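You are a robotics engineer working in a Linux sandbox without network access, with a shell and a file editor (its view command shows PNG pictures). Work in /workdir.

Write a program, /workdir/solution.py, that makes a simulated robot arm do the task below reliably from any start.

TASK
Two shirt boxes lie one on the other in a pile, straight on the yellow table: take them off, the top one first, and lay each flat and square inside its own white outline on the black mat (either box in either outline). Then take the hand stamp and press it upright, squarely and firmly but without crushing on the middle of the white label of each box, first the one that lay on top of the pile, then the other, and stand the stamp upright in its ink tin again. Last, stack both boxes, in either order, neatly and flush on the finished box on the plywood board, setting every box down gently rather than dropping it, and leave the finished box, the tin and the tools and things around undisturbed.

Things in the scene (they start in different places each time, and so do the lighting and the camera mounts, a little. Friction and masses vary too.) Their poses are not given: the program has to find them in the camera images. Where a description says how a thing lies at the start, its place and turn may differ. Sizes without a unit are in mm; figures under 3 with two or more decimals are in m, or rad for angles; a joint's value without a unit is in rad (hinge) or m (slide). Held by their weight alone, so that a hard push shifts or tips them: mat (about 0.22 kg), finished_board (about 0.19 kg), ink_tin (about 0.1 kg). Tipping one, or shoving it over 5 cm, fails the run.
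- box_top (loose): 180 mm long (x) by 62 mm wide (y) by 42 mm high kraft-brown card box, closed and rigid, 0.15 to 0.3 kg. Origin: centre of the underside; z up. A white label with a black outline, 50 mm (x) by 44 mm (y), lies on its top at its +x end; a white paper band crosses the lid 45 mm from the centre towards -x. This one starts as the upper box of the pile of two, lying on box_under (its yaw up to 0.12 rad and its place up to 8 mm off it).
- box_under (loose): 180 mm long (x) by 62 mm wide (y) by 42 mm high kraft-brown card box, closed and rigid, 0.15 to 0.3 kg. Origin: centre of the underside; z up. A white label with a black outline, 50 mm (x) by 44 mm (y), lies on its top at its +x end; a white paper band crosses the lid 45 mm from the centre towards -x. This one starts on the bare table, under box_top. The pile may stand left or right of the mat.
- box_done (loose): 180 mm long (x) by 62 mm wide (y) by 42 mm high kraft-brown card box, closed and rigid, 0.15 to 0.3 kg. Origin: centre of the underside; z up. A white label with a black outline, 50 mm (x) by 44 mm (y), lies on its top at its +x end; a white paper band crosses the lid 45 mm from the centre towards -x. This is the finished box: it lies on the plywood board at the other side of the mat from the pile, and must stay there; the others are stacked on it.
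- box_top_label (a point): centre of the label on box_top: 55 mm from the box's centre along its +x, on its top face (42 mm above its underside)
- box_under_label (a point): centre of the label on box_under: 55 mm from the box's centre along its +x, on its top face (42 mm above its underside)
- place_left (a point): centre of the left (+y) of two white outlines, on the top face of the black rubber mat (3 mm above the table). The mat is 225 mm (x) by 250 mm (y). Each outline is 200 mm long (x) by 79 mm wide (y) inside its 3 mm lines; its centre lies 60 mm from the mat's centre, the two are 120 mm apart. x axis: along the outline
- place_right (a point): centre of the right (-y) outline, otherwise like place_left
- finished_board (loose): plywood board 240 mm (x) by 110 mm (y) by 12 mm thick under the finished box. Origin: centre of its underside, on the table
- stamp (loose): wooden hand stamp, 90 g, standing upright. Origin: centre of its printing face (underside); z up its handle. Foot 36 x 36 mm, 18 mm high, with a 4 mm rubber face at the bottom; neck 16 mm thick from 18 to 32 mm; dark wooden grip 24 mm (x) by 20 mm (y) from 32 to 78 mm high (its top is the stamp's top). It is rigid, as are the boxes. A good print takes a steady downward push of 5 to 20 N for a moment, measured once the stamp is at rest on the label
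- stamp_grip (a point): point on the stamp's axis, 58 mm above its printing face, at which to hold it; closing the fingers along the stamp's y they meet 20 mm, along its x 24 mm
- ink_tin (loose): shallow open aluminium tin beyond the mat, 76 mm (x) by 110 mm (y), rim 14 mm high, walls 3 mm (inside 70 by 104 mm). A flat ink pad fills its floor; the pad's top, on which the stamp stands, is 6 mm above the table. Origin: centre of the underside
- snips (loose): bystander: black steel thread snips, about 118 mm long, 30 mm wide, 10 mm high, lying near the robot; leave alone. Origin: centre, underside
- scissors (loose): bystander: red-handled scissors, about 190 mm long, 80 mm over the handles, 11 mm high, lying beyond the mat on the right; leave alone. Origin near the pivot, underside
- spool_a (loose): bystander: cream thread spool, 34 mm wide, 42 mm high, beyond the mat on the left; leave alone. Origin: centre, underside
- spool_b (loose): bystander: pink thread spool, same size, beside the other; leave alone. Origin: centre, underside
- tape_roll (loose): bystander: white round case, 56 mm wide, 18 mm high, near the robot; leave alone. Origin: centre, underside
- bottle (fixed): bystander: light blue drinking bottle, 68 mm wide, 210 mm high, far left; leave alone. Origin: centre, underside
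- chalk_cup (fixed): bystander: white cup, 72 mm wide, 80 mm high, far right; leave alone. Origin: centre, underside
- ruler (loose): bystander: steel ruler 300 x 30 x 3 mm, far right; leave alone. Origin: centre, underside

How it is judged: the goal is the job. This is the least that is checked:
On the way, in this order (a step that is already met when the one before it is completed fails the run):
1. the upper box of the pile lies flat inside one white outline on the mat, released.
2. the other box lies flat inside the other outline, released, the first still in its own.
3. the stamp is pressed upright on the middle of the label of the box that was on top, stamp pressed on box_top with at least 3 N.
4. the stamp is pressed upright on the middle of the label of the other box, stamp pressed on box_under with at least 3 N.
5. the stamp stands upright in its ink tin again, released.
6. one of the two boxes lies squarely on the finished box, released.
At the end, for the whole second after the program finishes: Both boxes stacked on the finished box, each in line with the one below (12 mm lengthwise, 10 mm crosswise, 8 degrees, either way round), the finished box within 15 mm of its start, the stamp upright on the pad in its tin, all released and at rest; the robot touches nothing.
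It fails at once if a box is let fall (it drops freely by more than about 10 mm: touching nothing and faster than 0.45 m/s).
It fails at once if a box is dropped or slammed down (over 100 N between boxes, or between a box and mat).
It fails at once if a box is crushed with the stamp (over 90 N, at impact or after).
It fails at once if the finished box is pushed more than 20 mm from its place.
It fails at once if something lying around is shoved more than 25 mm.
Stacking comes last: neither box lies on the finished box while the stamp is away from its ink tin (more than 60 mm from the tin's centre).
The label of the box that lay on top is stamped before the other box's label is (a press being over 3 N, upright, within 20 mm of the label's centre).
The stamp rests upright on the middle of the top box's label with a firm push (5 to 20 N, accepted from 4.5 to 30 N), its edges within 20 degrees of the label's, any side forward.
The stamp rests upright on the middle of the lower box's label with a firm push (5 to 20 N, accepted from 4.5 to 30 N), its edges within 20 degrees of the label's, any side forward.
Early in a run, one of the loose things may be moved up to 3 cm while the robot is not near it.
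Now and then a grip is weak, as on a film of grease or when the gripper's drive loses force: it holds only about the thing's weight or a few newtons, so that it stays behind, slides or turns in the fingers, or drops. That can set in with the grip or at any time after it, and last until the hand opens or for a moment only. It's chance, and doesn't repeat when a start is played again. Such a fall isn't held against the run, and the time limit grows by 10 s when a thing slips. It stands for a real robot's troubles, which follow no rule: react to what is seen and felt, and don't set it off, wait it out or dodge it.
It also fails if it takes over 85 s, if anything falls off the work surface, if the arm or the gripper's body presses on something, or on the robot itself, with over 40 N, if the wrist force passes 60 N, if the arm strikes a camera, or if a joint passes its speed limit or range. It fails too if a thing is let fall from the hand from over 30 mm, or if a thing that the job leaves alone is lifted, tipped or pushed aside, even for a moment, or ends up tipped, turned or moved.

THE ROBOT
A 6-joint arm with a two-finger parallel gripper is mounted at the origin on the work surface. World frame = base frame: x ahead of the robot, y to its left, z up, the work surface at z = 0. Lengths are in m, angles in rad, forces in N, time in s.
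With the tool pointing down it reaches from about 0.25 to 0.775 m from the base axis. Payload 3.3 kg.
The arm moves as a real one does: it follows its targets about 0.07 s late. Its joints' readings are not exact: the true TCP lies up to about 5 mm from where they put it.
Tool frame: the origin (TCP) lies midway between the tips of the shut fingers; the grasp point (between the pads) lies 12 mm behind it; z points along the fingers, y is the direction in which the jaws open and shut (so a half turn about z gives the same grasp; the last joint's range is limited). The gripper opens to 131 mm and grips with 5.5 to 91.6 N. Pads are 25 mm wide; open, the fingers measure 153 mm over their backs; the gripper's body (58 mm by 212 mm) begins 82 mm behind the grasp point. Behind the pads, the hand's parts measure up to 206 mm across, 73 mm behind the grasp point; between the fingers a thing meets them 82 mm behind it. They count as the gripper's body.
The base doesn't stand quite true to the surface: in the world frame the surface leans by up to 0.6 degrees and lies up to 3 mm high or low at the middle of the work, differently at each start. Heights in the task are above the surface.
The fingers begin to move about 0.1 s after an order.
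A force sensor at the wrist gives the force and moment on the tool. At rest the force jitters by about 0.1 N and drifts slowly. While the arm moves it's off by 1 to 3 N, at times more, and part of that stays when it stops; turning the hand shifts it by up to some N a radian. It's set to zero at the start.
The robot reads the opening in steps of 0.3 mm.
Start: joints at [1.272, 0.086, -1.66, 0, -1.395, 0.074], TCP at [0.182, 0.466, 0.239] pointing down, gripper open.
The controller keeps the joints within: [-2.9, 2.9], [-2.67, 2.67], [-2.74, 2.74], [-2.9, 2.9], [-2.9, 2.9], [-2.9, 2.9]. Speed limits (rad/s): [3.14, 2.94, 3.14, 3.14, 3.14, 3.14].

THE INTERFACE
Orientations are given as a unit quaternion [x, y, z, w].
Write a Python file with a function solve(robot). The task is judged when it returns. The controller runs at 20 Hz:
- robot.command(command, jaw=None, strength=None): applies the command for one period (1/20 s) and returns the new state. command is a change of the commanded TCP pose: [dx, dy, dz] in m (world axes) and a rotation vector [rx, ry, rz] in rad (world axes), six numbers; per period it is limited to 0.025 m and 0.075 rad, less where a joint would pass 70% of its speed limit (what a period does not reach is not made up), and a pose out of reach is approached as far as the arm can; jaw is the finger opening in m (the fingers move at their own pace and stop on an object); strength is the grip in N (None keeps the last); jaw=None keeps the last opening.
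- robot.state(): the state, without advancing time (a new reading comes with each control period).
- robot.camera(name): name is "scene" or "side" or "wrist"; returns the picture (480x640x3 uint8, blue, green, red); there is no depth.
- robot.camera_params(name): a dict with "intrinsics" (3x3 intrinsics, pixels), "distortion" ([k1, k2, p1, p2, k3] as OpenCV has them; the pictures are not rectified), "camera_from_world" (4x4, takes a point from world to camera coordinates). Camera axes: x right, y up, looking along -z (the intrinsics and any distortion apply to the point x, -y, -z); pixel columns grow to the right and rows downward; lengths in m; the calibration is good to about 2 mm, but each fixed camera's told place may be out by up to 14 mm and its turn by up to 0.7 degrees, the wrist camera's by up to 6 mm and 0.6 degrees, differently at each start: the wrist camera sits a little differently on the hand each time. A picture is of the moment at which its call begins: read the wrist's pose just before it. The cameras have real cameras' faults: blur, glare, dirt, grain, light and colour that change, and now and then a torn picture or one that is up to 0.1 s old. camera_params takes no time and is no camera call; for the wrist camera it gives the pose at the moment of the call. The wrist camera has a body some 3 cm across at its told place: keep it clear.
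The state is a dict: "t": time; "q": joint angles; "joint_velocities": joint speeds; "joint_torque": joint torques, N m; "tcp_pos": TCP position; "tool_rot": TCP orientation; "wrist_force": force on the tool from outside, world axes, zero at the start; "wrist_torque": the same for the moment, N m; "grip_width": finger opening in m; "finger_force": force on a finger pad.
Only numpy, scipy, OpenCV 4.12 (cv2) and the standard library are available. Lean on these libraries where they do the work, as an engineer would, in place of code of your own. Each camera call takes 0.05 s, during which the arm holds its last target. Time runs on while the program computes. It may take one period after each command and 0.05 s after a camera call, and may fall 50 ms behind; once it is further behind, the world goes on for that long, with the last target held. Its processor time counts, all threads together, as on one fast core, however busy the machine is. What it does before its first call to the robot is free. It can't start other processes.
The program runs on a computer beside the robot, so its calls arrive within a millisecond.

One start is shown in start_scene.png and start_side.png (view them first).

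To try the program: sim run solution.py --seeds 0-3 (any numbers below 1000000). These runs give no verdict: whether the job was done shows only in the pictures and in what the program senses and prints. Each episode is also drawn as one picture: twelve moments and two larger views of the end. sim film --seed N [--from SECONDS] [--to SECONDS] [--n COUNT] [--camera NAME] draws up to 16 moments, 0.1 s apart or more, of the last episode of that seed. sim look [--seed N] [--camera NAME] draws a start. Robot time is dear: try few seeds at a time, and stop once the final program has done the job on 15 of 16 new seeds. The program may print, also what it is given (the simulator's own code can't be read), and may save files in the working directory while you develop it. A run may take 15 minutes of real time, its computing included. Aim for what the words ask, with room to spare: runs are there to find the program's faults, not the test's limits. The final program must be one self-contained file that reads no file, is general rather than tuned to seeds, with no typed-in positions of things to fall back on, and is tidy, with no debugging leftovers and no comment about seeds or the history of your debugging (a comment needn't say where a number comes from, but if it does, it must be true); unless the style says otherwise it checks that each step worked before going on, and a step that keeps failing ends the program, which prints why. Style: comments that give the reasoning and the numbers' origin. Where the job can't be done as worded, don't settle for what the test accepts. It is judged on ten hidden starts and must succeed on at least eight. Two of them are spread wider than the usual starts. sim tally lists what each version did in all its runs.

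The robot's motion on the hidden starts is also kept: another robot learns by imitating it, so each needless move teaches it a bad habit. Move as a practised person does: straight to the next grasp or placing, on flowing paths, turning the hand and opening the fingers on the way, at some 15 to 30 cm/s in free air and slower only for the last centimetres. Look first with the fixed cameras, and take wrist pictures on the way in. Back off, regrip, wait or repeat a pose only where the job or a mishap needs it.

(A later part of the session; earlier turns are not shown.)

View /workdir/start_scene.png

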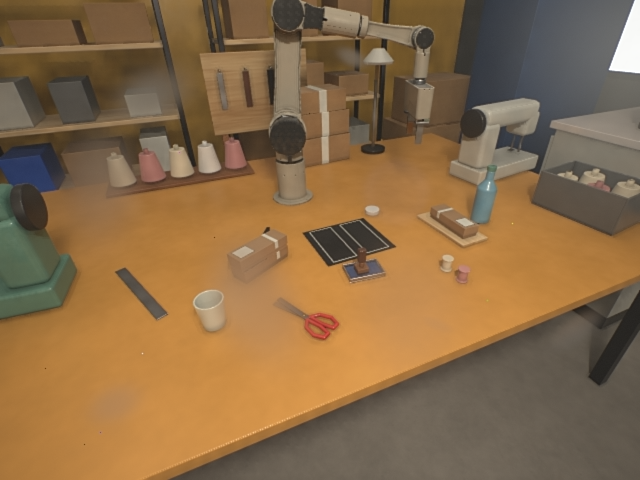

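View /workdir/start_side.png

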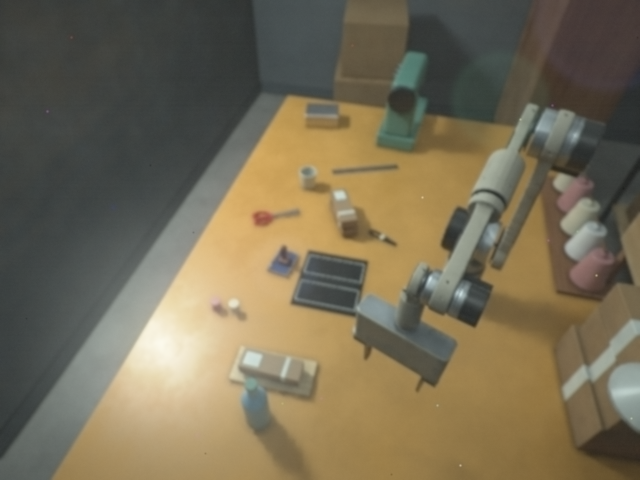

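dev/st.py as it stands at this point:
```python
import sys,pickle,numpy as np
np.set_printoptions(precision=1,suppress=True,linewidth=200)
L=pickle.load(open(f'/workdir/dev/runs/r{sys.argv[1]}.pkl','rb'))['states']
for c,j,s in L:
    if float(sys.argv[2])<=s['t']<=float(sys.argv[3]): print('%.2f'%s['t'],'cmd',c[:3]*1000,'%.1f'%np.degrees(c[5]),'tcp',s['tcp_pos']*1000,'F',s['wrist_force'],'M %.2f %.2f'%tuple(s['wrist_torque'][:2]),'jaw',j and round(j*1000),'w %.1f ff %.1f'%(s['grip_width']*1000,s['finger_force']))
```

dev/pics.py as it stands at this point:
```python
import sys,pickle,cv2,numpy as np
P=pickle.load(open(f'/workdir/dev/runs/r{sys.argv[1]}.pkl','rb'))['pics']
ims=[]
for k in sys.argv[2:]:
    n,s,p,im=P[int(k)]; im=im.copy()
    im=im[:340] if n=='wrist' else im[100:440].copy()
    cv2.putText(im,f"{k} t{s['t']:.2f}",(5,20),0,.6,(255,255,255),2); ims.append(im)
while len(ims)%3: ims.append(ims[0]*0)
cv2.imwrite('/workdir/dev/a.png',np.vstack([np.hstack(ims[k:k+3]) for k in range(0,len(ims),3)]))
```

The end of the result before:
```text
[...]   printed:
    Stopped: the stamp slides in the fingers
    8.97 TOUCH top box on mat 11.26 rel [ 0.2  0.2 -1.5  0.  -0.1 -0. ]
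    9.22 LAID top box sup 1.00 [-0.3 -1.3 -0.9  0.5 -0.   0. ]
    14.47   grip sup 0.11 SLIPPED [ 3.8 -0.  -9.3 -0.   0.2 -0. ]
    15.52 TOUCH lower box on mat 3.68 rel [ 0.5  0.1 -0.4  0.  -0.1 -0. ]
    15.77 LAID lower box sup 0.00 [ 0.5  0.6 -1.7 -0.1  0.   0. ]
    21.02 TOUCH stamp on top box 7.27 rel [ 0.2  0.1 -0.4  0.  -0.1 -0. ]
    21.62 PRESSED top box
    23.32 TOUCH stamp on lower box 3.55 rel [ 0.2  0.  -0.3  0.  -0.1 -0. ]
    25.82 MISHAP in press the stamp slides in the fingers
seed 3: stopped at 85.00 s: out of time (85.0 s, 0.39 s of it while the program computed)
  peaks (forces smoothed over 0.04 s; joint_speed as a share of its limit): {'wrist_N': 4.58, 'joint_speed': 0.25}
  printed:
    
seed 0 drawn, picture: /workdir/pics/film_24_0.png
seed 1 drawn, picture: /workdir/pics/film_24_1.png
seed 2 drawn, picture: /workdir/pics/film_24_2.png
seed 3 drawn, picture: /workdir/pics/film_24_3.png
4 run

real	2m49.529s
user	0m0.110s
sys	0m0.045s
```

```bash
cd /workdir; tail -12 dev/runs/r3.txt; python3 dev/st.py 3 3 6 | awk 'NR%3==0'; echo; sed -n '/CLOSED top/,/LAID top/p' dev/runs/r0.txt | head -20;  python3 dev/st.py 0 8.2 10.2; echo; sed -n '/CLOSED lower/,/LAID lower/p' dev/runs/r2.txt; python3 dev/st.py 2 23.1 25.9; python3 dev/pics.py 0 6 7 8 9 10 11; cp dev/a.png dev/b.png
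```

View /workdir/pics/film_24_0.png

```text
3.29   sight top box False score 0.69 sup 0.65 [ 517.1 -322.3   41.2  149.4    0.     0. ] -> [ 517.  -320.8   41.3  149.5] hand [ 453.1 -153.1  154.5   -6.3] v [ 115.3 -260.8  -33.3]
3.49 PIC 4 wrist
3.49   sight top box True score 0.70 sup 0.61 [ 517.4 -322.    42.1  149.3    0.     0. ] -> [ 517.1 -320.6   41.9  149.5] hand [ 475.4 -203.   147.9  -12.5] v [ 124.3 -282.8  -28.3]
3.99 PIC 5 wrist
3.99   sight top box True score 0.63 sup 0.88 [ 517.8 -321.5   40.5  149.5    0.     0. ] -> [ 517.6 -320.9   41.4  149.5] hand [ 515.4 -317.1  121.4  -29.9] v [  18.4  -93.8 -114.3]
4.89 PIC 6 wrist
4.89 CLOSED top box 61.98 sup 0.61 [  1.5   0.7 -13.2 180.    0.   -0. ] expected [   0.5   -0.2  -12.8 -180.     0.     0. ]
6.74 PIC 7 wrist
6.74   grip sup 0.77  [  1.5   0.7 -13.2 180.    0.   -0. ]
6.74   sight mat None score 0.77 sup 0.30 [443.4  -2.2   3.4  -4.3   0.    0. ] -> [430.   -8.    3.    1.7] hand [431.6  37.   78.    0.5] v [-51.2 208.  -14.3]
6.94 PIC 8 wrist
6.94   grip sup 0.89  [  1.5   0.7 -13.2 180.    0.   -0. ]
3.14 cmd [  5.6 -12.7  -1.7] -1.5 tcp [ 441.7 -127.5  157.8] F [-0.7 -1.1  0.1] M -0.01 -0.00 jaw 92 w 92.0 ff 0.0
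3.34 cmd [  8.4 -19.1  -2.6] -2.3 tcp [ 464.7 -177.5  150.9] F [ 0.3 -0.1 -0.7] M 0.17 -0.05 jaw 92 w 92.0 ff 0.0
3.54 cmd [  6.9 -19.6  -2.8] -2.9 tcp [ 487.1 -228.9  144. ] F [-0.1  1.5 -0.2] M 0.18 -0.04 jaw 92 w 92.0 ff 0.0
3.69 cmd [  4.  -12.9  -2. ] -2.1 tcp [ 501.5 -269.1  138.9] F [ 1.  -1.8  0.5] M -0.05 -0.01 jaw 92 w 92.0 ff 0.0
3.84 cmd [ 2.1 -6.8 -4.6] -1.1 tcp [ 512.9 -305.   131.4] F [ 1.  -3.7  0.6] M -0.18 -0.05 jaw 92 w 92.0 ff 0.0
4.04 cmd [  0.1  -0.2 -11.2] -0.0 tcp [ 517.5 -320.7  108.6] F [ 0.1 -2.3  1. ] M -0.02 0.03 jaw 92 w 92.0 ff 0.0
4.19 cmd [ 0.1 -0.1 -7.3] 0.0 tcp [ 518.1 -321.    86.6] F [ 0.3 -1.4 -0.7] M -0.00 0.01 jaw 92 w 92.0 ff 0.0
4.34 cmd [ 0. -0. -4.] 0.0 tcp [ 517.2 -320.5   64. ] F [-0.1 -2.7 -1.6] M -0.02 0.01 jaw 92 w 92.0 ff 0.0
4.49 cmd [ 0.   0.  -0.3] 0.0 tcp [ 516.9 -320.4   54.3] F [-0.3 -1.7 -0.8] M -0.01 0.01 jaw 0.0 w 92.0 ff 0.0
4.64 cmd [0. 0. 0.] 0.0 tcp [ 517.3 -320.5   54.2] F [-0.3 -1.9  0. ] M -0.02 0.00 jaw 0.0 w 77.5 ff 0.0
4.79 cmd [0. 0. 0.] 0.0 tcp [ 517.3 -320.5   54.2] F [-0.2 -1.8  0.9] M 0.06 -0.04 jaw 0.0 w 62.0 ff 18.0
4.99 cmd [0.  0.  1.2] 0.0 tcp [ 517.3 -320.5   54.2] F [-0.3 -1.8  0.9] M 0.07 -0.06 jaw 0.0 w 62.0 ff 18.0
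5.14 cmd [-0.   0.1  7. ] 0.0 tcp [ 515.6 -319.7   58. ] F [-0.3 -1.7 -5.1] M 0.01 0.04 jaw 0.0 w 62.0 ff 18.0
5.29 cmd [-1.3  5.4  5.7] 0.5 tcp [ 515.4 -318.4   82.5] F [ 0.4 -4.2 -2.6] M -0.24 0.00 jaw 0.0 w 62.0 ff 18.0
5.44 cmd [-3.1 12.7 -0.2] 1.1 tcp [ 515.  -299.3  101.5] F [ 1.6 -4.4  0.4] M -0.24 -0.16 jaw 0.0 w 62.0 ff 18.0
5.59 cmd [-3.3 13.6 -0.9] 1.2 tcp [ 502.6 -257.9   98.7] F [-0.  -1.8 -3.2] M -0.01 0.03 jaw 0.0 w 62.0 ff 18.0
5.74 cmd [-3.3 13.6 -0.9] 1.2 tcp [ 492.3 -216.5   95.5] F [-0.4 -1.  -2.1] M -0.00 0.01 jaw 0.0 w 62.0 ff 18.0
5.89 cmd [-3.3 13.6 -0.9] 1.2 tcp [ 482.8 -175.7   92.8] F [-0.7 -0.8 -2.2] M -0.02 0.02 jaw 0.0 w 62.0 ff 18.0

5.51 CLOSED top box 61.98 sup 0.75 [  1.    0.5 -13.3   0.1  -0.   -0. ] expected [  0.5  -0.3 -13.1   0.   -0.   -0. ]
7.26 PIC 7 wrist
7.31   grip sup 0.12  [  1.    0.5 -13.3   0.1  -0.   -0. ]
7.31   sight mat False score 0.80 sup 1.00 [457.   12.9   9.1  -3.    0.    0. ] -> [457.   11.4   9.2  -3. ] hand [445.9 -68.9  86.3  -4.8] v [ -7.1 291.1 -14.9]
7.46 PIC 8 wrist
7.46   grip sup 0.00 SLIPPED [  2.6   0.5 -18.6   0.1  -2.3  -0. ]
7.51   sight mat True score 0.69 sup 1.00 [456.5  14.6   7.5  -3.9   0.   -0. ] -> [456.7  12.8   8.2  -3.4] hand [444.9 -29.7  84.3  -4.9] v [  5.7 214.2  -8.1]
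8.06 PIC 9 wrist
8.06   grip sup 0.94 SLIPPED [  2.6   0.5 -18.6   0.1  -2.3  -0. ]
8.06   sight mat True score 0.69 sup 0.91 [456.4  15.5   8.2  -3.9   0.    0. ] -> [456.6  13.9   8.3  -3.6] hand [458.   67.6  79.8  -3.5] v [  16.2  123.9 -143.2]
9.96 TOUCH top box on mat 4.06 rel [ 0.   0.3 -1.5 -0.  -0.   0. ]
10.21 PIC 10 wrist
10.21 LAID top box sup 1.00 [-2.4  1.4  3.9  0.3  0.  -0. ]
29.51 CLOSED top box 61.98 sup 0.90 [ -0.4   0.4 -15.4   0.1   0.1   0. ] expected [ -0.5  -0.7 -13.7  -0.    0.1  -0. ]
30.51 PIC 32 wrist
30.51   grip sup 0.92  [ -0.4   0.4 -15.4   0.1   0.1   0. ]
30.51   sight finished box None score 0.76 sup 0.45 [613.6 340.9  11.6 -16.8   0.    0. ] -> [590. 346.  12. -18.] hand [512.3 183.8  83.  -13.2] v [122.9 258.6  15.8]
30.71 PIC 33 wrist
30.71   grip sup 0.75  [ -0.4   0.4 -15.4   0.1   0.1   0. ]
30.71   sight finished box None score 0.80 sup 0.50 [605.2 324.8  21.6 -16.1   0.    0. ] -> [590. 346.  12. -18.] hand [534.2 229.   85.8 -16.9] v [100.3 217.8  17. ]
8.21 cmd [ 0.   0.  -2.5] 0.0 tcp [461.6  73.1  53.7] F [ 5.  -4.3 -3.6] M -0.13 -0.35 jaw 0.0 w 62.0 ff 18.0
8.26 cmd [0.  0.  1.2] 0.0 tcp [460.1  72.7  48.9] F [ 5.5 -5.5 -5.4] M -0.19 -0.26 jaw 0.0 w 62.0 ff 18.0
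8.31 cmd [0. 0. 5.] 0.0 tcp [458.7  72.4  47.3] F [ 3.  -5.8 -4.8] M -0.24 -0.01 jaw 0.0 w 62.0 ff 18.0
8.36 cmd [0.  0.  7.9] 0.0 tcp [457.9  72.3  48.6] F [ 6.1 -5.7 -5.8] M -0.14 -0.41 jaw 0.0 w 62.0 ff 18.0
8.41 cmd [0.  0.  9.3] -0.0 tcp [455.4  71.8  53.4] F [ 4.  -5.6 -5.4] M -0.19 -0.14 jaw 0.0 w 62.0 ff 18.0
8.46 cmd [0.  0.  8.7] -0.0 tcp [454.4  71.6  61.7] F [ 3.2 -5.4 -4. ] M -0.20 -0.13 jaw 0.0 w 62.0 ff 18.0
8.51 cmd [0.  0.1 6.2] -0.0 tcp [455.4  71.9  71.5] F [ 4.2 -4.  -2.3] M -0.19 -0.20 jaw 0.0 w 62.0 ff 18.0
8.56 cmd [0.  0.2 2.4] -0.0 tcp [457.2  72.3  80.1] F [ 4.9 -5.8 -0.8] M -0.17 -0.23 jaw 0.0 w 62.0 ff 18.0
8.61 cmd [ 0.   0.2 -1.7] -0.0 tcp [458.9  72.7  85.5] F [ 5.1 -5.8 -0.3] M -0.18 -0.24 jaw 0.0 w 62.0 ff 18.0
8.66 cmd [ 0.   0.2 -5.2] -0.0 tcp [459.6  72.9  86.5] F [ 4.7 -5.8 -3. ] M -0.20 -0.22 jaw 0.0 w 62.0 ff 18.0
8.71 cmd [ 0.   0.2 -7.3] -0.0 tcp [460.2  73.   84.6] F [ 4.  -5.9  0. ] M -0.20 -0.10 jaw 0.0 w 62.0 ff 18.0
8.76 cmd [ 0.   0.1 -7.9] -0.0 tcp [461.8  73.5  79. ] F [ 7.1 -4.7 -0.6] M -0.15 -0.34 jaw 0.0 w 62.0 ff 18.0
8.81 cmd [ 0.   0.  -7.6] -0.0 tcp [462.   73.6  70.6] F [ 6.  -4.8 -2.9] M -0.15 -0.29 jaw 0.0 w 62.0 ff 18.0
8.86 cmd [ 0.   0.  -7.2] -0.0 tcp [460.9  73.4  61.6] F [ 4.2 -5.2 -4.4] M -0.18 -0.21 jaw 0.0 w 62.0 ff 18.0
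8.91 cmd [ 0.   0.  -6.4] 0.0 tcp [459.8  73.1  53.1] F [ 4.5 -5.9 -3.6] M -0.20 -0.20 jaw 0.0 w 62.0 ff 18.0
8.96 cmd [ 0.   0.  -5.1] 0.0 tcp [459.2  73.   45.8] F [ 4.4 -6.  -3.9] M -0.21 -0.22 jaw 0.0 w 62.0 ff 18.0
9.01 cmd [ 0.   0.  -3.6] 0.0 tcp [458.9  73.   39.8] F [ 5.  -5.3 -3.5] M -0.19 -0.24 jaw 0.0 w 62.0 ff 18.0
9.06 cmd [ 0.   0.  -2.1] 0.0 tcp [458.7  73.   35.3] F [ 4.3 -5.5 -4. ] M -0.18 -0.23 jaw 0.0 w 62.0 ff 18.0
9.11 cmd [ 0.   0.  -1.1] 0.0 tcp [458.4  73.1  32.5] F [ 4.4 -5.4 -4.1] M -0.18 -0.22 jaw 0.0 w 62.0 ff 18.0
9.16 cmd [ 0.   0.  -0.5] 0.0 tcp [458.4  73.2  31.1] F [ 4.9 -5.1 -3.6] M -0.18 -0.22 jaw 0.0 w 62.0 ff 18.0
9.21 cmd [ 0.   0.  -0.4] 0.0 tcp [458.7  73.4  30.8] F [ 4.7 -5.5 -3.3] M -0.19 -0.23 jaw 0.0 w 62.0 ff 18.0
9.26 cmd [ 0.   0.  -0.4] 0.0 tcp [459.1  73.5  30.8] F [ 4.8 -5.2 -2.9] M -0.18 -0.24 jaw 0.0 w 62.0 ff 18.0
9.31 cmd [ 0.   0.  -0.4] 0.0 tcp [459.4  73.7  30.8] F [ 5.  -5.3 -2.8] M -0.18 -0.25 jaw 0.0 w 62.0 ff 18.0
9.36 cmd [ 0.   0.  -0.4] 0.0 tcp [459.5  73.7  30.6] F [ 5.2 -5.  -2.6] M -0.16 -0.24 jaw 0.0 w 62.0 ff 18.0
9.41 cmd [ 0.   0.  -0.4] 0.0 tcp [459.4  73.7  30.3] F [ 4.8 -5.2 -2.5] M -0.18 -0.24 jaw 0.0 w 62.0 ff 18.0
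9.46 cmd [ 0.   0.  -0.4] 0.0 tcp [459.2  73.7  29.8] F [ 4.8 -5.3 -2.7] M -0.17 -0.22 jaw 0.0 w 62.0 ff 18.0
9.51 cmd [ 0.   0.  -0.4] 0.0 tcp [459.   73.7  29.2] F [ 4.8 -5.2 -3.1] M -0.18 -0.23 jaw 0.0 w 62.0 ff 18.0
9.56 cmd [ 0.   0.  -0.3] 0.0 tcp [458.9  73.6  28.6] F [ 5.  -5.2 -3. ] M -0.17 -0.23 jaw 0.0 w 62.0 ff 18.0
9.61 cmd [ 0.   0.  -0.4] 0.0 tcp [458.8  73.6  28.1] F [ 5.2 -5.4 -2.7] M -0.19 -0.24 jaw 0.0 w 62.0 ff 18.0
9.66 cmd [ 0.   0.  -0.4] 0.0 tcp [458.7  73.6  27.7] F [ 5.  -5.6 -2.8] M -0.20 -0.23 jaw 0.0 w 62.0 ff 18.0
9.71 cmd [ 0.   0.  -0.4] 0.0 tcp [458.7  73.7  27.3] F [ 4.8 -5.4 -3.1] M -0.20 -0.22 jaw 0.0 w 62.0 ff 18.0
9.76 cmd [ 0.   0.  -0.3] 0.0 tcp [458.7  73.7  26.9] F [ 5.  -5.4 -2.9] M -0.18 -0.24 jaw 0.0 w 62.0 ff 18.0
9.81 cmd [ 0.   0.  -0.4] 0.0 tcp [458.7  73.7  26.5] F [ 4.9 -5.4 -2.9] M -0.19 -0.24 jaw 0.0 w 62.0 ff 18.0
9.86 cmd [ 0.   0.  -0.4] 0.0 tcp [458.6  73.7  26.1] F [ 4.8 -5.4 -2.9] M -0.18 -0.24 jaw 0.0 w 62.0 ff 18.0
9.91 cmd [ 0.   0.  -0.3] 0.0 tcp [458.6  73.7  25.8] F [ 3.9 -5.2 -1.1] M -0.14 -0.17 jaw 0.0 w 62.0 ff 18.0
9.96 cmd [ 0.   0.  -0.4] 0.0 tcp [458.6  73.7  25.5] F [ 2.7 -5.2  1.2] M -0.10 -0.04 jaw 0.0 w 62.0 ff 18.0
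10.01 cmd [0. 0. 0.] -0.0 tcp [458.6  73.7  25.3] F [ 2.8 -5.4  0.8] M -0.16 -0.09 jaw 92 w 62.0 ff 18.0
10.06 cmd [0. 0. 0.] 0.0 tcp [458.6  73.7  25.1] F [ 3.  -5.3  0.9] M -0.17 -0.09 jaw 92 w 62.0 ff 18.0
10.11 cmd [0. 0. 0.] 0.0 tcp [458.8  73.7  25.1] F [ 4.9 -5.3 -0.1] M -0.17 -0.23 jaw 92 w 67.1 ff 0.0
10.16 cmd [0. 0. 0.] 0.0 tcp [458.9  73.7  25.1] F [ 5.  -5.2 -0.1] M -0.18 -0.22 jaw 92 w 76.4 ff 0.0

12.87 CLOSED lower box 61.98 sup 0.56 [  0.    0.  -12.5   0.    0.    0. ] expected [  0.   -0.6 -12.5  -0.    0.   -0.1]
13.72 PIC 15 wrist
13.72   grip sup 0.11  [  0.    0.  -12.5   0.    0.    0. ]
13.72   sight mat True score 0.83 sup 0.85 [ 511.9 -119.6    4.1   -3.4    0.    -0. ] -> [ 510.9 -118.9    4.    -3.6] hand [ 447.7 -344.7   75.5    8.8] v [ 78.5 294.9 -13.3]
14.42 PIC 16 wrist
14.47   grip sup 0.11 SLIPPED [ 3.8 -0.  -9.3 -0.   0.2 -0. ]
14.47   sight mat None score 0.83 sup 0.00 [ 510.9 -118.9    4.    -3.6   -0.    -0. ] -> [ 510.9 -118.9    4.    -3.6] hand [ 509.9 -179.9   67.5   -3.1] v [ 51.5  84.7 -79.4]
15.52 TOUCH lower box on mat 3.68 rel [ 0.5  0.1 -0.4  0.  -0.1 -0. ]
15.77 PIC 17 wrist
15.77 LAID lower box sup 0.00 [ 0.5  0.6 -1.7 -0.1  0.   0. ]
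23.12 cmd [ 0.   0.  -0.3] 0.0 tcp [ 562.  -182.    90.7] F [-1.7 -1.  -0.7] M 0.01 -0.01 jaw 0.0 w 19.8 ff 18.0
23.17 cmd [ 0.   0.  -0.3] 0.0 tcp [ 562.  -181.9   90.3] F [-1.6 -1.  -0.6] M 0.02 -0.00 jaw 0.0 w 19.8 ff 18.0
23.22 cmd [ 0.   0.  -0.3] 0.0 tcp [ 561.9 -181.8   89.9] F [-1.4 -0.8 -0.7] M -0.00 -0.01 jaw 0.0 w 19.8 ff 18.0
23.27 cmd [ 0.   0.  -0.3] 0.0 tcp [ 561.9 -181.7   89.6] F [-1.5 -0.9 -0.7] M 0.00 -0.02 jaw 0.0 w 19.8 ff 18.0
23.32 cmd [ 0.   0.  -0.3] 0.0 tcp [ 561.9 -181.7   89.3] F [-2.5 -1.3  2.9] M -0.07 0.11 jaw 0.0 w 19.8 ff 18.0
23.37 cmd [0. 0. 0.] 0.0 tcp [ 562.  -181.7   89.2] F [-2.9 -1.3  6.3] M -0.05 0.24 jaw 0.0 w 19.8 ff 18.0
23.42 cmd [0. 0. 0.] 0.0 tcp [ 562.  -181.7   89.2] F [-2.9 -1.4  6.2] M -0.05 0.24 jaw 0.0 w 19.8 ff 18.0
23.47 cmd [0. 0. 0.] 0.0 tcp [ 562.  -181.7   89.2] F [-2.9 -1.4  6.2] M -0.05 0.23 jaw 0.0 w 19.8 ff 18.0
23.52 cmd [0. 0. 0.] 0.0 tcp [ 562.  -181.7   89.2] F [-2.9 -1.4  6.2] M -0.05 0.24 jaw 0.0 w 19.8 ff 18.0
23.57 cmd [0. 0. 0.] 0.0 tcp [ 562.  -181.7   89.2] F [-2.8 -1.5  6.3] M -0.05 0.24 jaw 0.0 w 19.8 ff 18.0
23.62 cmd [0.  0.  0.1] 0.0 tcp [ 562.  -181.7   89.2] F [-2.8 -1.4  6.2] M -0.04 0.23 jaw 0.0 w 19.8 ff 18.0
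23.67 cmd [0.  0.  0.1] 0.0 tcp [ 562.  -181.7   89.2] F [-2.9 -1.4  6.3] M -0.04 0.25 jaw 0.0 w 19.8 ff 18.0
23.72 cmd [0.  0.  0.2] 0.0 tcp [ 562.  -181.7   89.2] F [-2.9 -1.4  6.3] M -0.04 0.25 jaw 0.0 w 19.8 ff 18.0
23.77 cmd [0.  0.  0.2] 0.0 tcp [ 561.9 -181.7   89.2] F [-1.6 -0.9  0.1] M 0.03 0.00 jaw 0.0 w 20.1 ff 8.5
23.82 cmd [0.  0.  0.2] 0.0 tcp [ 561.9 -181.7   89.2] F [-1.8 -1.   0.3] M -0.03 0.01 jaw 0.0 w 20.1 ff 6.8
23.87 cmd [0.  0.  0.2] 0.0 tcp [ 562.  -181.7   89.2] F [-1.8 -1.1  0.4] M -0.04 0.01 jaw 0.0 w 20.1 ff 6.6
23.92 cmd [0.  0.  0.2] 0.0 tcp [ 561.9 -181.7   89.2] F [-1.8 -1.1  0.4] M -0.04 0.01 jaw 0.0 w 20.1 ff 6.6
23.97 cmd [0.  0.  0.2] 0.0 tcp [ 562.  -181.7   89.2] F [-1.8 -1.1  0.3] M -0.03 0.01 jaw 0.0 w 20.1 ff 6.6
24.02 cmd [0.  0.  0.2] 0.0 tcp [ 562.  -181.7   89.2] F [-1.8 -1.1  0.4] M -0.03 0.02 jaw 0.0 w 20.1 ff 6.6
24.07 cmd [0.  0.  0.2] 0.0 tcp [ 561.9 -181.7   89.2] F [-1.8 -1.1  0.3] M -0.03 0.01 jaw 0.0 w 20.1 ff 6.6
24.12 cmd [0.  0.  0.2] 0.0 tcp [ 561.9 -181.7   89.2] F [-1.8 -1.1  0.4] M -0.03 0.02 jaw 0.0 w 20.1 ff 6.6
24.17 cmd [0.  0.  0.2] 0.0 tcp [ 562.  -181.7   89.2] F [-1.7 -1.1  0.3] M -0.03 0.02 jaw 0.0 w 20.1 ff 6.6
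24.22 cmd [0.  0.  0.2] 0.0 tcp [ 562.  -181.7   89.2] F [-1.8 -1.   0.4] M -0.03 0.01 jaw 0.0 w 20.1 ff 6.6
24.27 cmd [0.  0.  0.2] 0.0 tcp [ 561.7 -181.6   89.2] F [-1.4 -1.5  0.3] M -0.13 -0.09 jaw 0.0 w 20.1 ff 6.6
24.32 cmd [0.  0.  0.2] 0.0 tcp [ 561.4 -181.5   89.2] F [-1.4 -1.7  0.3] M -0.13 -0.09 jaw 0.0 w 20.1 ff 6.6
24.37 cmd [0.  0.  0.2] 0.0 tcp [ 561.1 -181.4   89.2] F [-1.2 -1.2  0.1] M -0.01 -0.12 jaw 0.0 w 19.8 ff 18.0
24.42 cmd [0.  0.  0.2] 0.0 tcp [ 560.8 -181.4   89.2] F [-1.4 -1.2 -0.2] M -0.01 -0.09 jaw 0.0 w 19.8 ff 18.0
24.47 cmd [0.  0.  0.2] 0.0 tcp [ 560.5 -181.3   89.3] F [-1.6 -1.1 -0.7] M 0.01 -0.01 jaw 0.0 w 19.8 ff 18.0
24.52 cmd [0.  0.  0.2] 0.0 tcp [ 560.3 -181.2   89.6] F [-1.7 -1.  -0.8] M 0.01 -0.01 jaw 0.0 w 19.8 ff 18.0
24.57 cmd [0.  0.  0.2] 0.0 tcp [ 560.3 -181.2   90.1] F [-1.6 -1.1 -1. ] M 0.01 -0.00 jaw 0.0 w 19.8 ff 18.0
24.62 cmd [0.  0.  0.2] 0.0 tcp [ 560.5 -181.3   90.7] F [-1.5 -1.  -1.1] M -0.01 0.01 jaw 0.0 w 19.8 ff 18.0
24.67 cmd [0.  0.  0.2] 0.0 tcp [ 560.9 -181.3   91.4] F [-1.6 -1.3 -0.9] M 0.02 -0.00 jaw 0.0 w 19.8 ff 18.0
24.72 cmd [0.  0.  0.2] 0.0 tcp [ 561.2 -181.3   92.1] F [-1.6 -1.2 -1. ] M 0.01 -0.02 jaw 0.0 w 19.8 ff 18.0
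24.77 cmd [0.  0.  0.2] 0.0 tcp [ 561.5 -181.4   92.6] F [-1.6 -0.8 -1. ] M -0.00 -0.00 jaw 0.0 w 19.8 ff 18.0
24.82 cmd [0.  0.  0.2] 0.0 tcp [ 561.6 -181.4   93. ] F [-1.7 -0.8 -0.9] M -0.00 -0.02 jaw 0.0 w 19.8 ff 18.0
24.87 cmd [0.  0.  0.2] 0.0 tcp [ 561.7 -181.5   93.3] F [-1.6 -1.  -0.8] M 0.00 -0.00 jaw 0.0 w 19.8 ff 18.0
24.92 cmd [0.  0.  0.2] 0.0 tcp [ 561.7 -181.5   93.6] F [-1.5 -0.9 -1. ] M -0.00 -0.01 jaw 0.0 w 19.8 ff 18.0
24.97 cmd [0.  0.  0.2] 0.0 tcp [ 561.8 -181.5   93.8] F [-1.6 -0.8 -0.9] M 0.01 -0.02 jaw 0.0 w 19.8 ff 18.0
25.02 cmd [0.  0.  0.2] 0.0 tcp [ 561.8 -181.5   94.1] F [-1.5 -0.8 -0.9] M 0.02 -0.01 jaw 0.0 w 19.8 ff 18.0
25.07 cmd [0.  0.  0.2] 0.0 tcp [ 561.8 -181.5   94.3] F [-1.8 -1.  -1. ] M 0.01 0.00 jaw 0.0 w 19.8 ff 18.0
25.12 cmd [0.  0.  0.2] 0.0 tcp [ 561.8 -181.5   94.5] F [-1.6 -0.9 -1. ] M 0.00 -0.01 jaw 0.0 w 19.8 ff 18.0
25.17 cmd [0.  0.  0.2] 0.0 tcp [ 561.9 -181.5   94.7] F [-1.4 -0.9 -1. ] M 0.01 -0.01 jaw 0.0 w 19.8 ff 18.0
25.22 cmd [0.  0.  0.2] 0.0 tcp [ 561.9 -181.5   95. ] F [-1.5 -0.8 -1. ] M 0.00 -0.01 jaw 0.0 w 19.8 ff 18.0
25.27 cmd [0.  0.  0.2] 0.0 tcp [ 561.9 -181.5   95.2] F [-1.5 -0.9 -1.1] M 0.00 -0.01 jaw 0.0 w 19.8 ff 18.0
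25.32 cmd [0.  0.  0.2] 0.0 tcp [ 561.9 -181.5   95.4] F [-1.7 -0.9 -1.2] M 0.02 -0.01 jaw 0.0 w 19.8 ff 18.0
25.37 cmd [0.  0.  0.2] 0.0 tcp [ 561.9 -181.5   95.6] F [-1.7 -0.9 -1.1] M 0.01 0.00 jaw 0.0 w 19.8 ff 18.0
25.42 cmd [0.  0.  0.2] 0.0 tcp [ 561.9 -181.5   95.8] F [-1.6 -0.9 -1.1] M 0.02 -0.00 jaw 0.0 w 19.8 ff 18.0
25.47 cmd [0.  0.  0.2] 0.0 tcp [ 561.9 -181.5   96. ] F [-1.8 -0.8 -1. ] M 0.02 -0.01 jaw 0.0 w 19.8 ff 18.0
25.52 cmd [0.  0.  0.2] 0.0 tcp [ 561.9 -181.5   96.2] F [-1.7 -0.9 -1. ] M 0.02 -0.02 jaw 0.0 w 19.8 ff 18.0
25.57 cmd [0.  0.  0.2] 0.0 tcp [ 561.9 -181.5   96.4] F [-1.6 -0.9 -0.7] M 0.02 0.01 jaw 0.0 w 19.8 ff 18.0
25.62 cmd [0.  0.  0.2] 0.0 tcp [ 561.9 -181.5   96.6] F [-1.7 -0.9 -1. ] M 0.01 -0.01 jaw 0.0 w 19.8 ff 18.0
25.67 cmd [0.  0.  0.2] 0.0 tcp [ 561.9 -181.5   96.8] F [-1.6 -0.9 -0.8] M 0.01 -0.02 jaw 0.0 w 19.8 ff 18.0
25.72 cmd [0.  0.  0.2] 0.0 tcp [ 561.9 -181.5   97. ] F [-1.6 -1.1 -0.8] M 0.01 -0.00 jaw 0.0 w 19.8 ff 18.0
25.77 cmd [0.  0.  0.2] 0.0 tcp [ 561.9 -181.5   97.2] F [-1.5 -1.  -0.9] M 0.02 -0.01 jaw 0.0 w 19.8 ff 18.0
25.82 cmd [0.  0.  0.2] 0.0 tcp [ 561.9 -181.5   97.4] F [-1.6 -0.9 -1. ] M 0.01 -0.00 jaw 0.0 w 19.8 ff 18.0
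```

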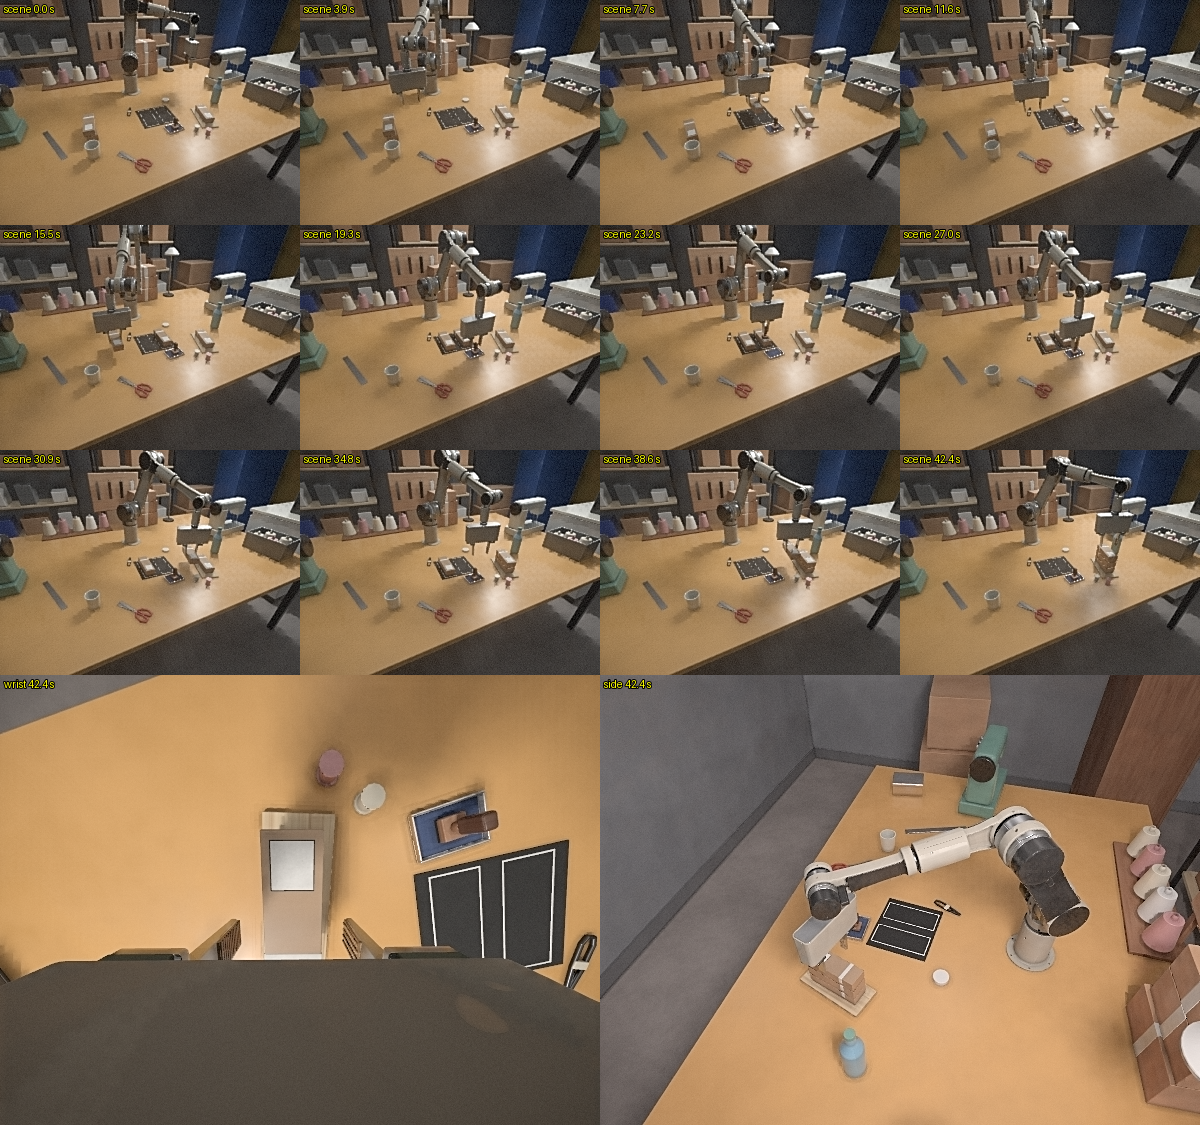

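```bash
cd /workdir; grep -B1 -A0 'CLOSED lower' dev/runs/r2.txt | head -3; python3 dev/pics.py 2 12 13 14 15 16 17; for s in 0 1; do sed -n '/on ink tin/,$p' dev/runs/r$s.txt | grep -v "PIC\|grip"; done
```

View /workdir/dev/a.png

```text
12.87 PIC 14 wrist
12.87 CLOSED lower box 61.98 sup 0.56 [  0.    0.  -12.5   0.    0.    0. ] expected [  0.   -0.6 -12.5  -0.    0.   -0.1]
27.06 TOUCH stamp on ink tin 6.40 rel [ 0.3  0.3  0.1 -0.  -0.1  0. ]
28.26   sight top box True score 0.84 sup 0.90 [459.8  73.7  10.6  -3.1   0.   -0. ] -> [459.5  74.5   8.3  -3.6] hand [520.2  72.5 102.9  -1.9] v [-282.4   14.3  -19.1]
28.56   sight top box True score 0.79 sup 0.85 [459.1  74.5   5.9  -3.6   0.   -0. ] -> [459.4  74.5   7.9  -3.5] hand [461.7  75.2  94.4  -3.5] v [-72.    5.6 -62.7]
29.51 CLOSED top box 61.98 sup 0.90 [ -0.4   0.4 -15.4   0.1   0.1   0. ] expected [ -0.5  -0.7 -13.7  -0.    0.1  -0. ]
30.51   sight finished box None score 0.76 sup 0.45 [613.6 340.9  11.6 -16.8   0.    0. ] -> [590. 346.  12. -18.] hand [512.3 183.8  83.  -13.2] v [122.9 258.6  15.8]
30.71   sight finished box None score 0.80 sup 0.50 [605.2 324.8  21.6 -16.1   0.    0. ] -> [590. 346.  12. -18.] hand [534.2 229.   85.8 -16.9] v [100.3 217.8  17. ]
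30.96   sight finished box False score 0.78 sup 0.64 [605.5 325.8  20.5 -16.7   0.    0. ] -> [605.5 325.8  20.5 -16.7] hand [541.8 245.1  87.  -18.1] v [-10.    8.8   5.3]
31.11   sight finished box True score 0.77 sup 0.64 [605.5 325.7  20.6 -16.6  -0.    0. ] -> [605.5 325.7  20.5 -16.7] hand [541.5 245.1  87.5 -18.2] v [1.4 0.9 6.1]
31.41   sight finished box True score 0.75 sup 0.64 [605.6 325.8  21.4 -16.6  -0.    0. ] -> [605.4 325.6  20.7 -16.6] hand [547.1 252.1  97.6 -18.1] v [63.5 72.9 60. ]
31.71   sight finished box True score 0.75 sup 0.57 [605.9 326.4  20.7 -16.6  -0.    0. ] -> [605.4 325.7  20.7 -16.6] hand [578.9 291.3  99.  -17.4] v [118.2 148.3  -5.8]
33.46 TOUCH top box on finished box 6.24 rel [-0.1  0.4 -3.4  0.  -0.1 -0. ]
33.71 LAID top box sup 0.94 [-0.1  0.6 -4.3 -0.2  0.  -0. ]
35.01   sight lower box True score 0.72 sup 0.90 [455.5 -41.5  11.4  -4.7   0.   -0. ] -> [453.4 -45.2   5.1  -4.3] hand [522.5 121.4 110.9  -9.6] v [-105.3 -266.9  -25. ]
35.71   sight lower box True score 0.81 sup 0.79 [453.2 -45.3   5.1  -4.7   0.   -0. ] -> [453.3 -44.8   6.   -4.5] hand [456.9 -42.3  87.9  -4.5] v [ -26.4 -102.1  -85. ]
36.61 CLOSED lower box 61.98 sup 0.91 [ -0.4   0.5 -14.8   0.3   0.1   0. ] expected [ -0.7   0.5 -14.1   0.    0.1   0. ]
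38.01   sight top box None score 0.92 sup 0.48 [604.8 324.9  61.6 -16.2   0.    0. ] -> [605.4 326.3  58.4 -16.8] hand [535.6 165.1 126.6 -14.5] v [103.5 266.7  17.3]
38.21   sight top box None score 0.89 sup 0.50 [604.3 324.4  63.7 -16.4   0.    0. ] -> [605.4 326.3  58.4 -16.8] hand [553.8 211.2 129.6 -16.5] v [ 81.2 216.9  20.2]
38.41   sight top box True score 0.87 sup 0.80 [604.8 325.9  62.5 -16.8   0.    0. ] -> [605.4 326.2  58.9 -16.8] hand [559.6 225.7 132.  -17.1] v [-8.   1.9 11.6]
38.71   sight top box True score 0.87 sup 0.78 [604.7 325.5  63.5 -16.6  -0.    0. ] -> [605.3 326.1  59.3 -16.8] hand [563.7 231.2 135.5 -17.3] v [41.9 72.3 17.1]
39.01   sight top box True score 0.87 sup 0.57 [605.5 328.   59.3 -16.6  -0.    0. ] -> [605.3 326.2  59.3 -16.7] hand [584.4 277.1 135.2 -17.2] v [ 76.1 173.8  -1.9]
40.16 TOUCH lower box on top box 10.25 rel [ 0.   0.3 -0.2  0.  -0.1  0. ]
40.41 LAID lower box sup 0.91 [-0.   0.4 -1.6 -0.2  0.  -0. ]
26.37 TOUCH stamp on ink tin 3.14 rel [ 0.2 -0.  -0.6  0.  -0.1 -0. ]
27.57   sight top box True score 0.81 sup 1.00 [ 501.4   86.     6.5 -176.6   -0.     0. ] -> [ 501.    87.     4.7 -176.6] hand [560.1  62.5 100.    5. ] v [-258.9  117.4  -19.4]
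27.87   sight top box True score 0.83 sup 1.00 [ 500.6   87.1    5.7 -176.7   -0.     0. ] -> [ 500.9   87.     6.4 -176.6] hand [503.7  87.5  91.    3.6] v [-81.   39.7 -63.7]
28.82 CLOSED top box 61.98 sup 0.89 [  -0.4    0.6  -17.1 -179.9   -0.1   -0. ] expected [ -0.4  -1.2 -13.5 180.   -0.1   0. ]
29.02   sight finished box False score 0.79 sup 0.74 [587.2 252.5  13.  -26.4   0.    0. ] -> [587.2 252.5  12.9 -26.4] hand [501.2  88.2  20.    3.4] v [-0.5 -0.1  2.1]
29.22   sight finished box True score 0.79 sup 0.73 [587.3 252.8  13.3 -25.9   0.   -0. ] -> [587.3 252.7  12.8 -26.1] hand [495.7  86.5  37.3   3.3] v [-26.9  -7.3 169.3]
29.52   sight finished box True score 0.76 sup 0.69 [587.4 252.7  13.9 -26.2  -0.    0. ] -> [587.1 252.5  13.  -26.1] hand [509.6 103.1  81.7  -3.6] v [ 77.5 136.5  81. ]
29.82   sight finished box True score 0.74 sup 0.88 [587.5 253.5  13.5 -26.1  -0.    0. ] -> [587.  252.6  13.2 -26.1] hand [534.3 150.   88.9 -11.6] v [ 91.2 165.4  23.3]
30.12   sight finished box True score 0.74 sup 0.96 [587.8 253.2  13.2 -25.8  -0.    0. ] -> [587.  252.6  13.2 -25.9] hand [560.2 197.2  92.5 -18.8] v [ 91.4 166.1   2.4]
31.72 TOUCH top box on finished box 8.85 rel [   0.1    0.2   -1.7 -180.     0.1    0. ]
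31.97 LAID top box sup 0.93 [ -0.    0.3  -1.7 180.   -0.    0. ]
32.92   sight lower box True score 0.72 sup 0.95 [ 508.3  -30.2    5.5 -176.4   -0.    -0. ] -> [ 507.8  -31.8    2.6 -176.5] hand [554.2 134.8 113.7 -13. ] v [ -70.2 -277.8  -23.6]
33.62   sight lower box None score 0.85 sup 0.35 [ 507.5  -32.3    1.9 -176.3   -0.    -0. ] -> [ 507.8  -31.8    2.6 -176.5] hand [511.1 -29.2  83.3   3.3] v [ -1.5 -72.5 -94.8]
34.52 CLOSED lower box 61.98 sup 0.80 [ -0.4   0.7 -14.1 180.   -0.1   0. ] expected [ -0.5  -0.3 -13.8 180.   -0.1  -0. ]
35.52   sight top box True score 0.93 sup 0.72 [585.8 250.8  55.6 154.1   0.    0. ] -> [587.1 252.8  53.6 154.2] hand [518.8  79.6 102.3 -14.7] v [ 30.7 281.8  70.7]
35.82   sight top box True score 0.89 sup 0.90 [590.2 260.4  54.7 153.5   0.    0. ] -> [587.3 253.1  53.7 154. ] hand [530.3 156.2 120.6 -24.9] v [ 63.5 228.4  59.6]
36.12   sight top box True score 0.89 sup 0.89 [590.  257.9  53.7 154.1  -0.    0. ] -> [587.5 253.4  53.7 154. ] hand [557.9 204.  129.2 -26.2] v [106.1 155.4   9.6]
37.27 TOUCH lower box on top box 6.07 rel [-0.  -0.3 -0.6 -0.   0.1 -0. ]
37.52 LAID lower box sup 0.93 [ 0.2 -0.2 -1.   0.1  0.  -0. ]
```

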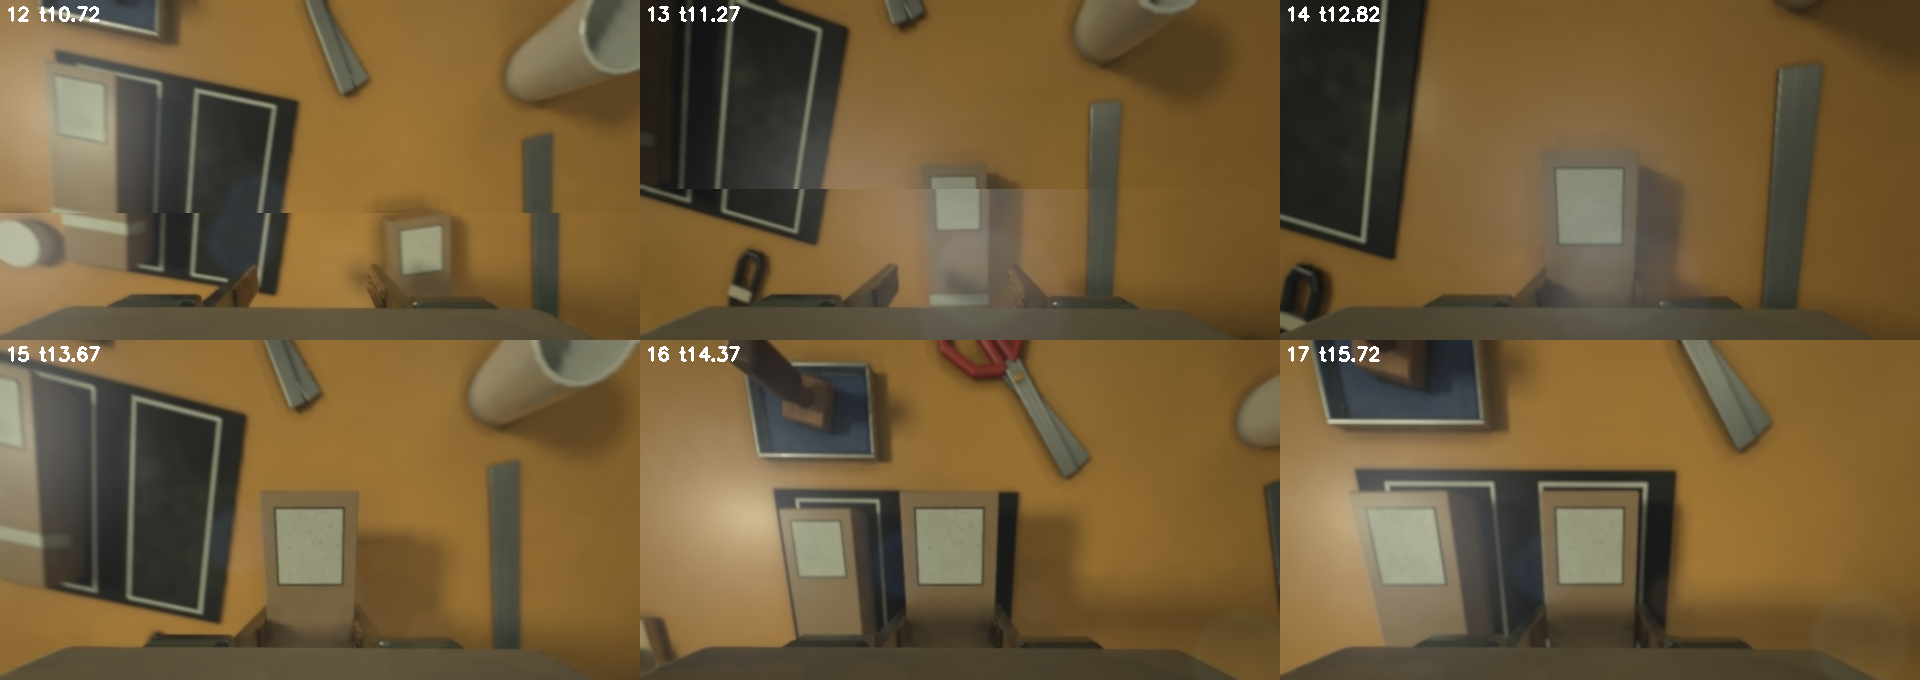

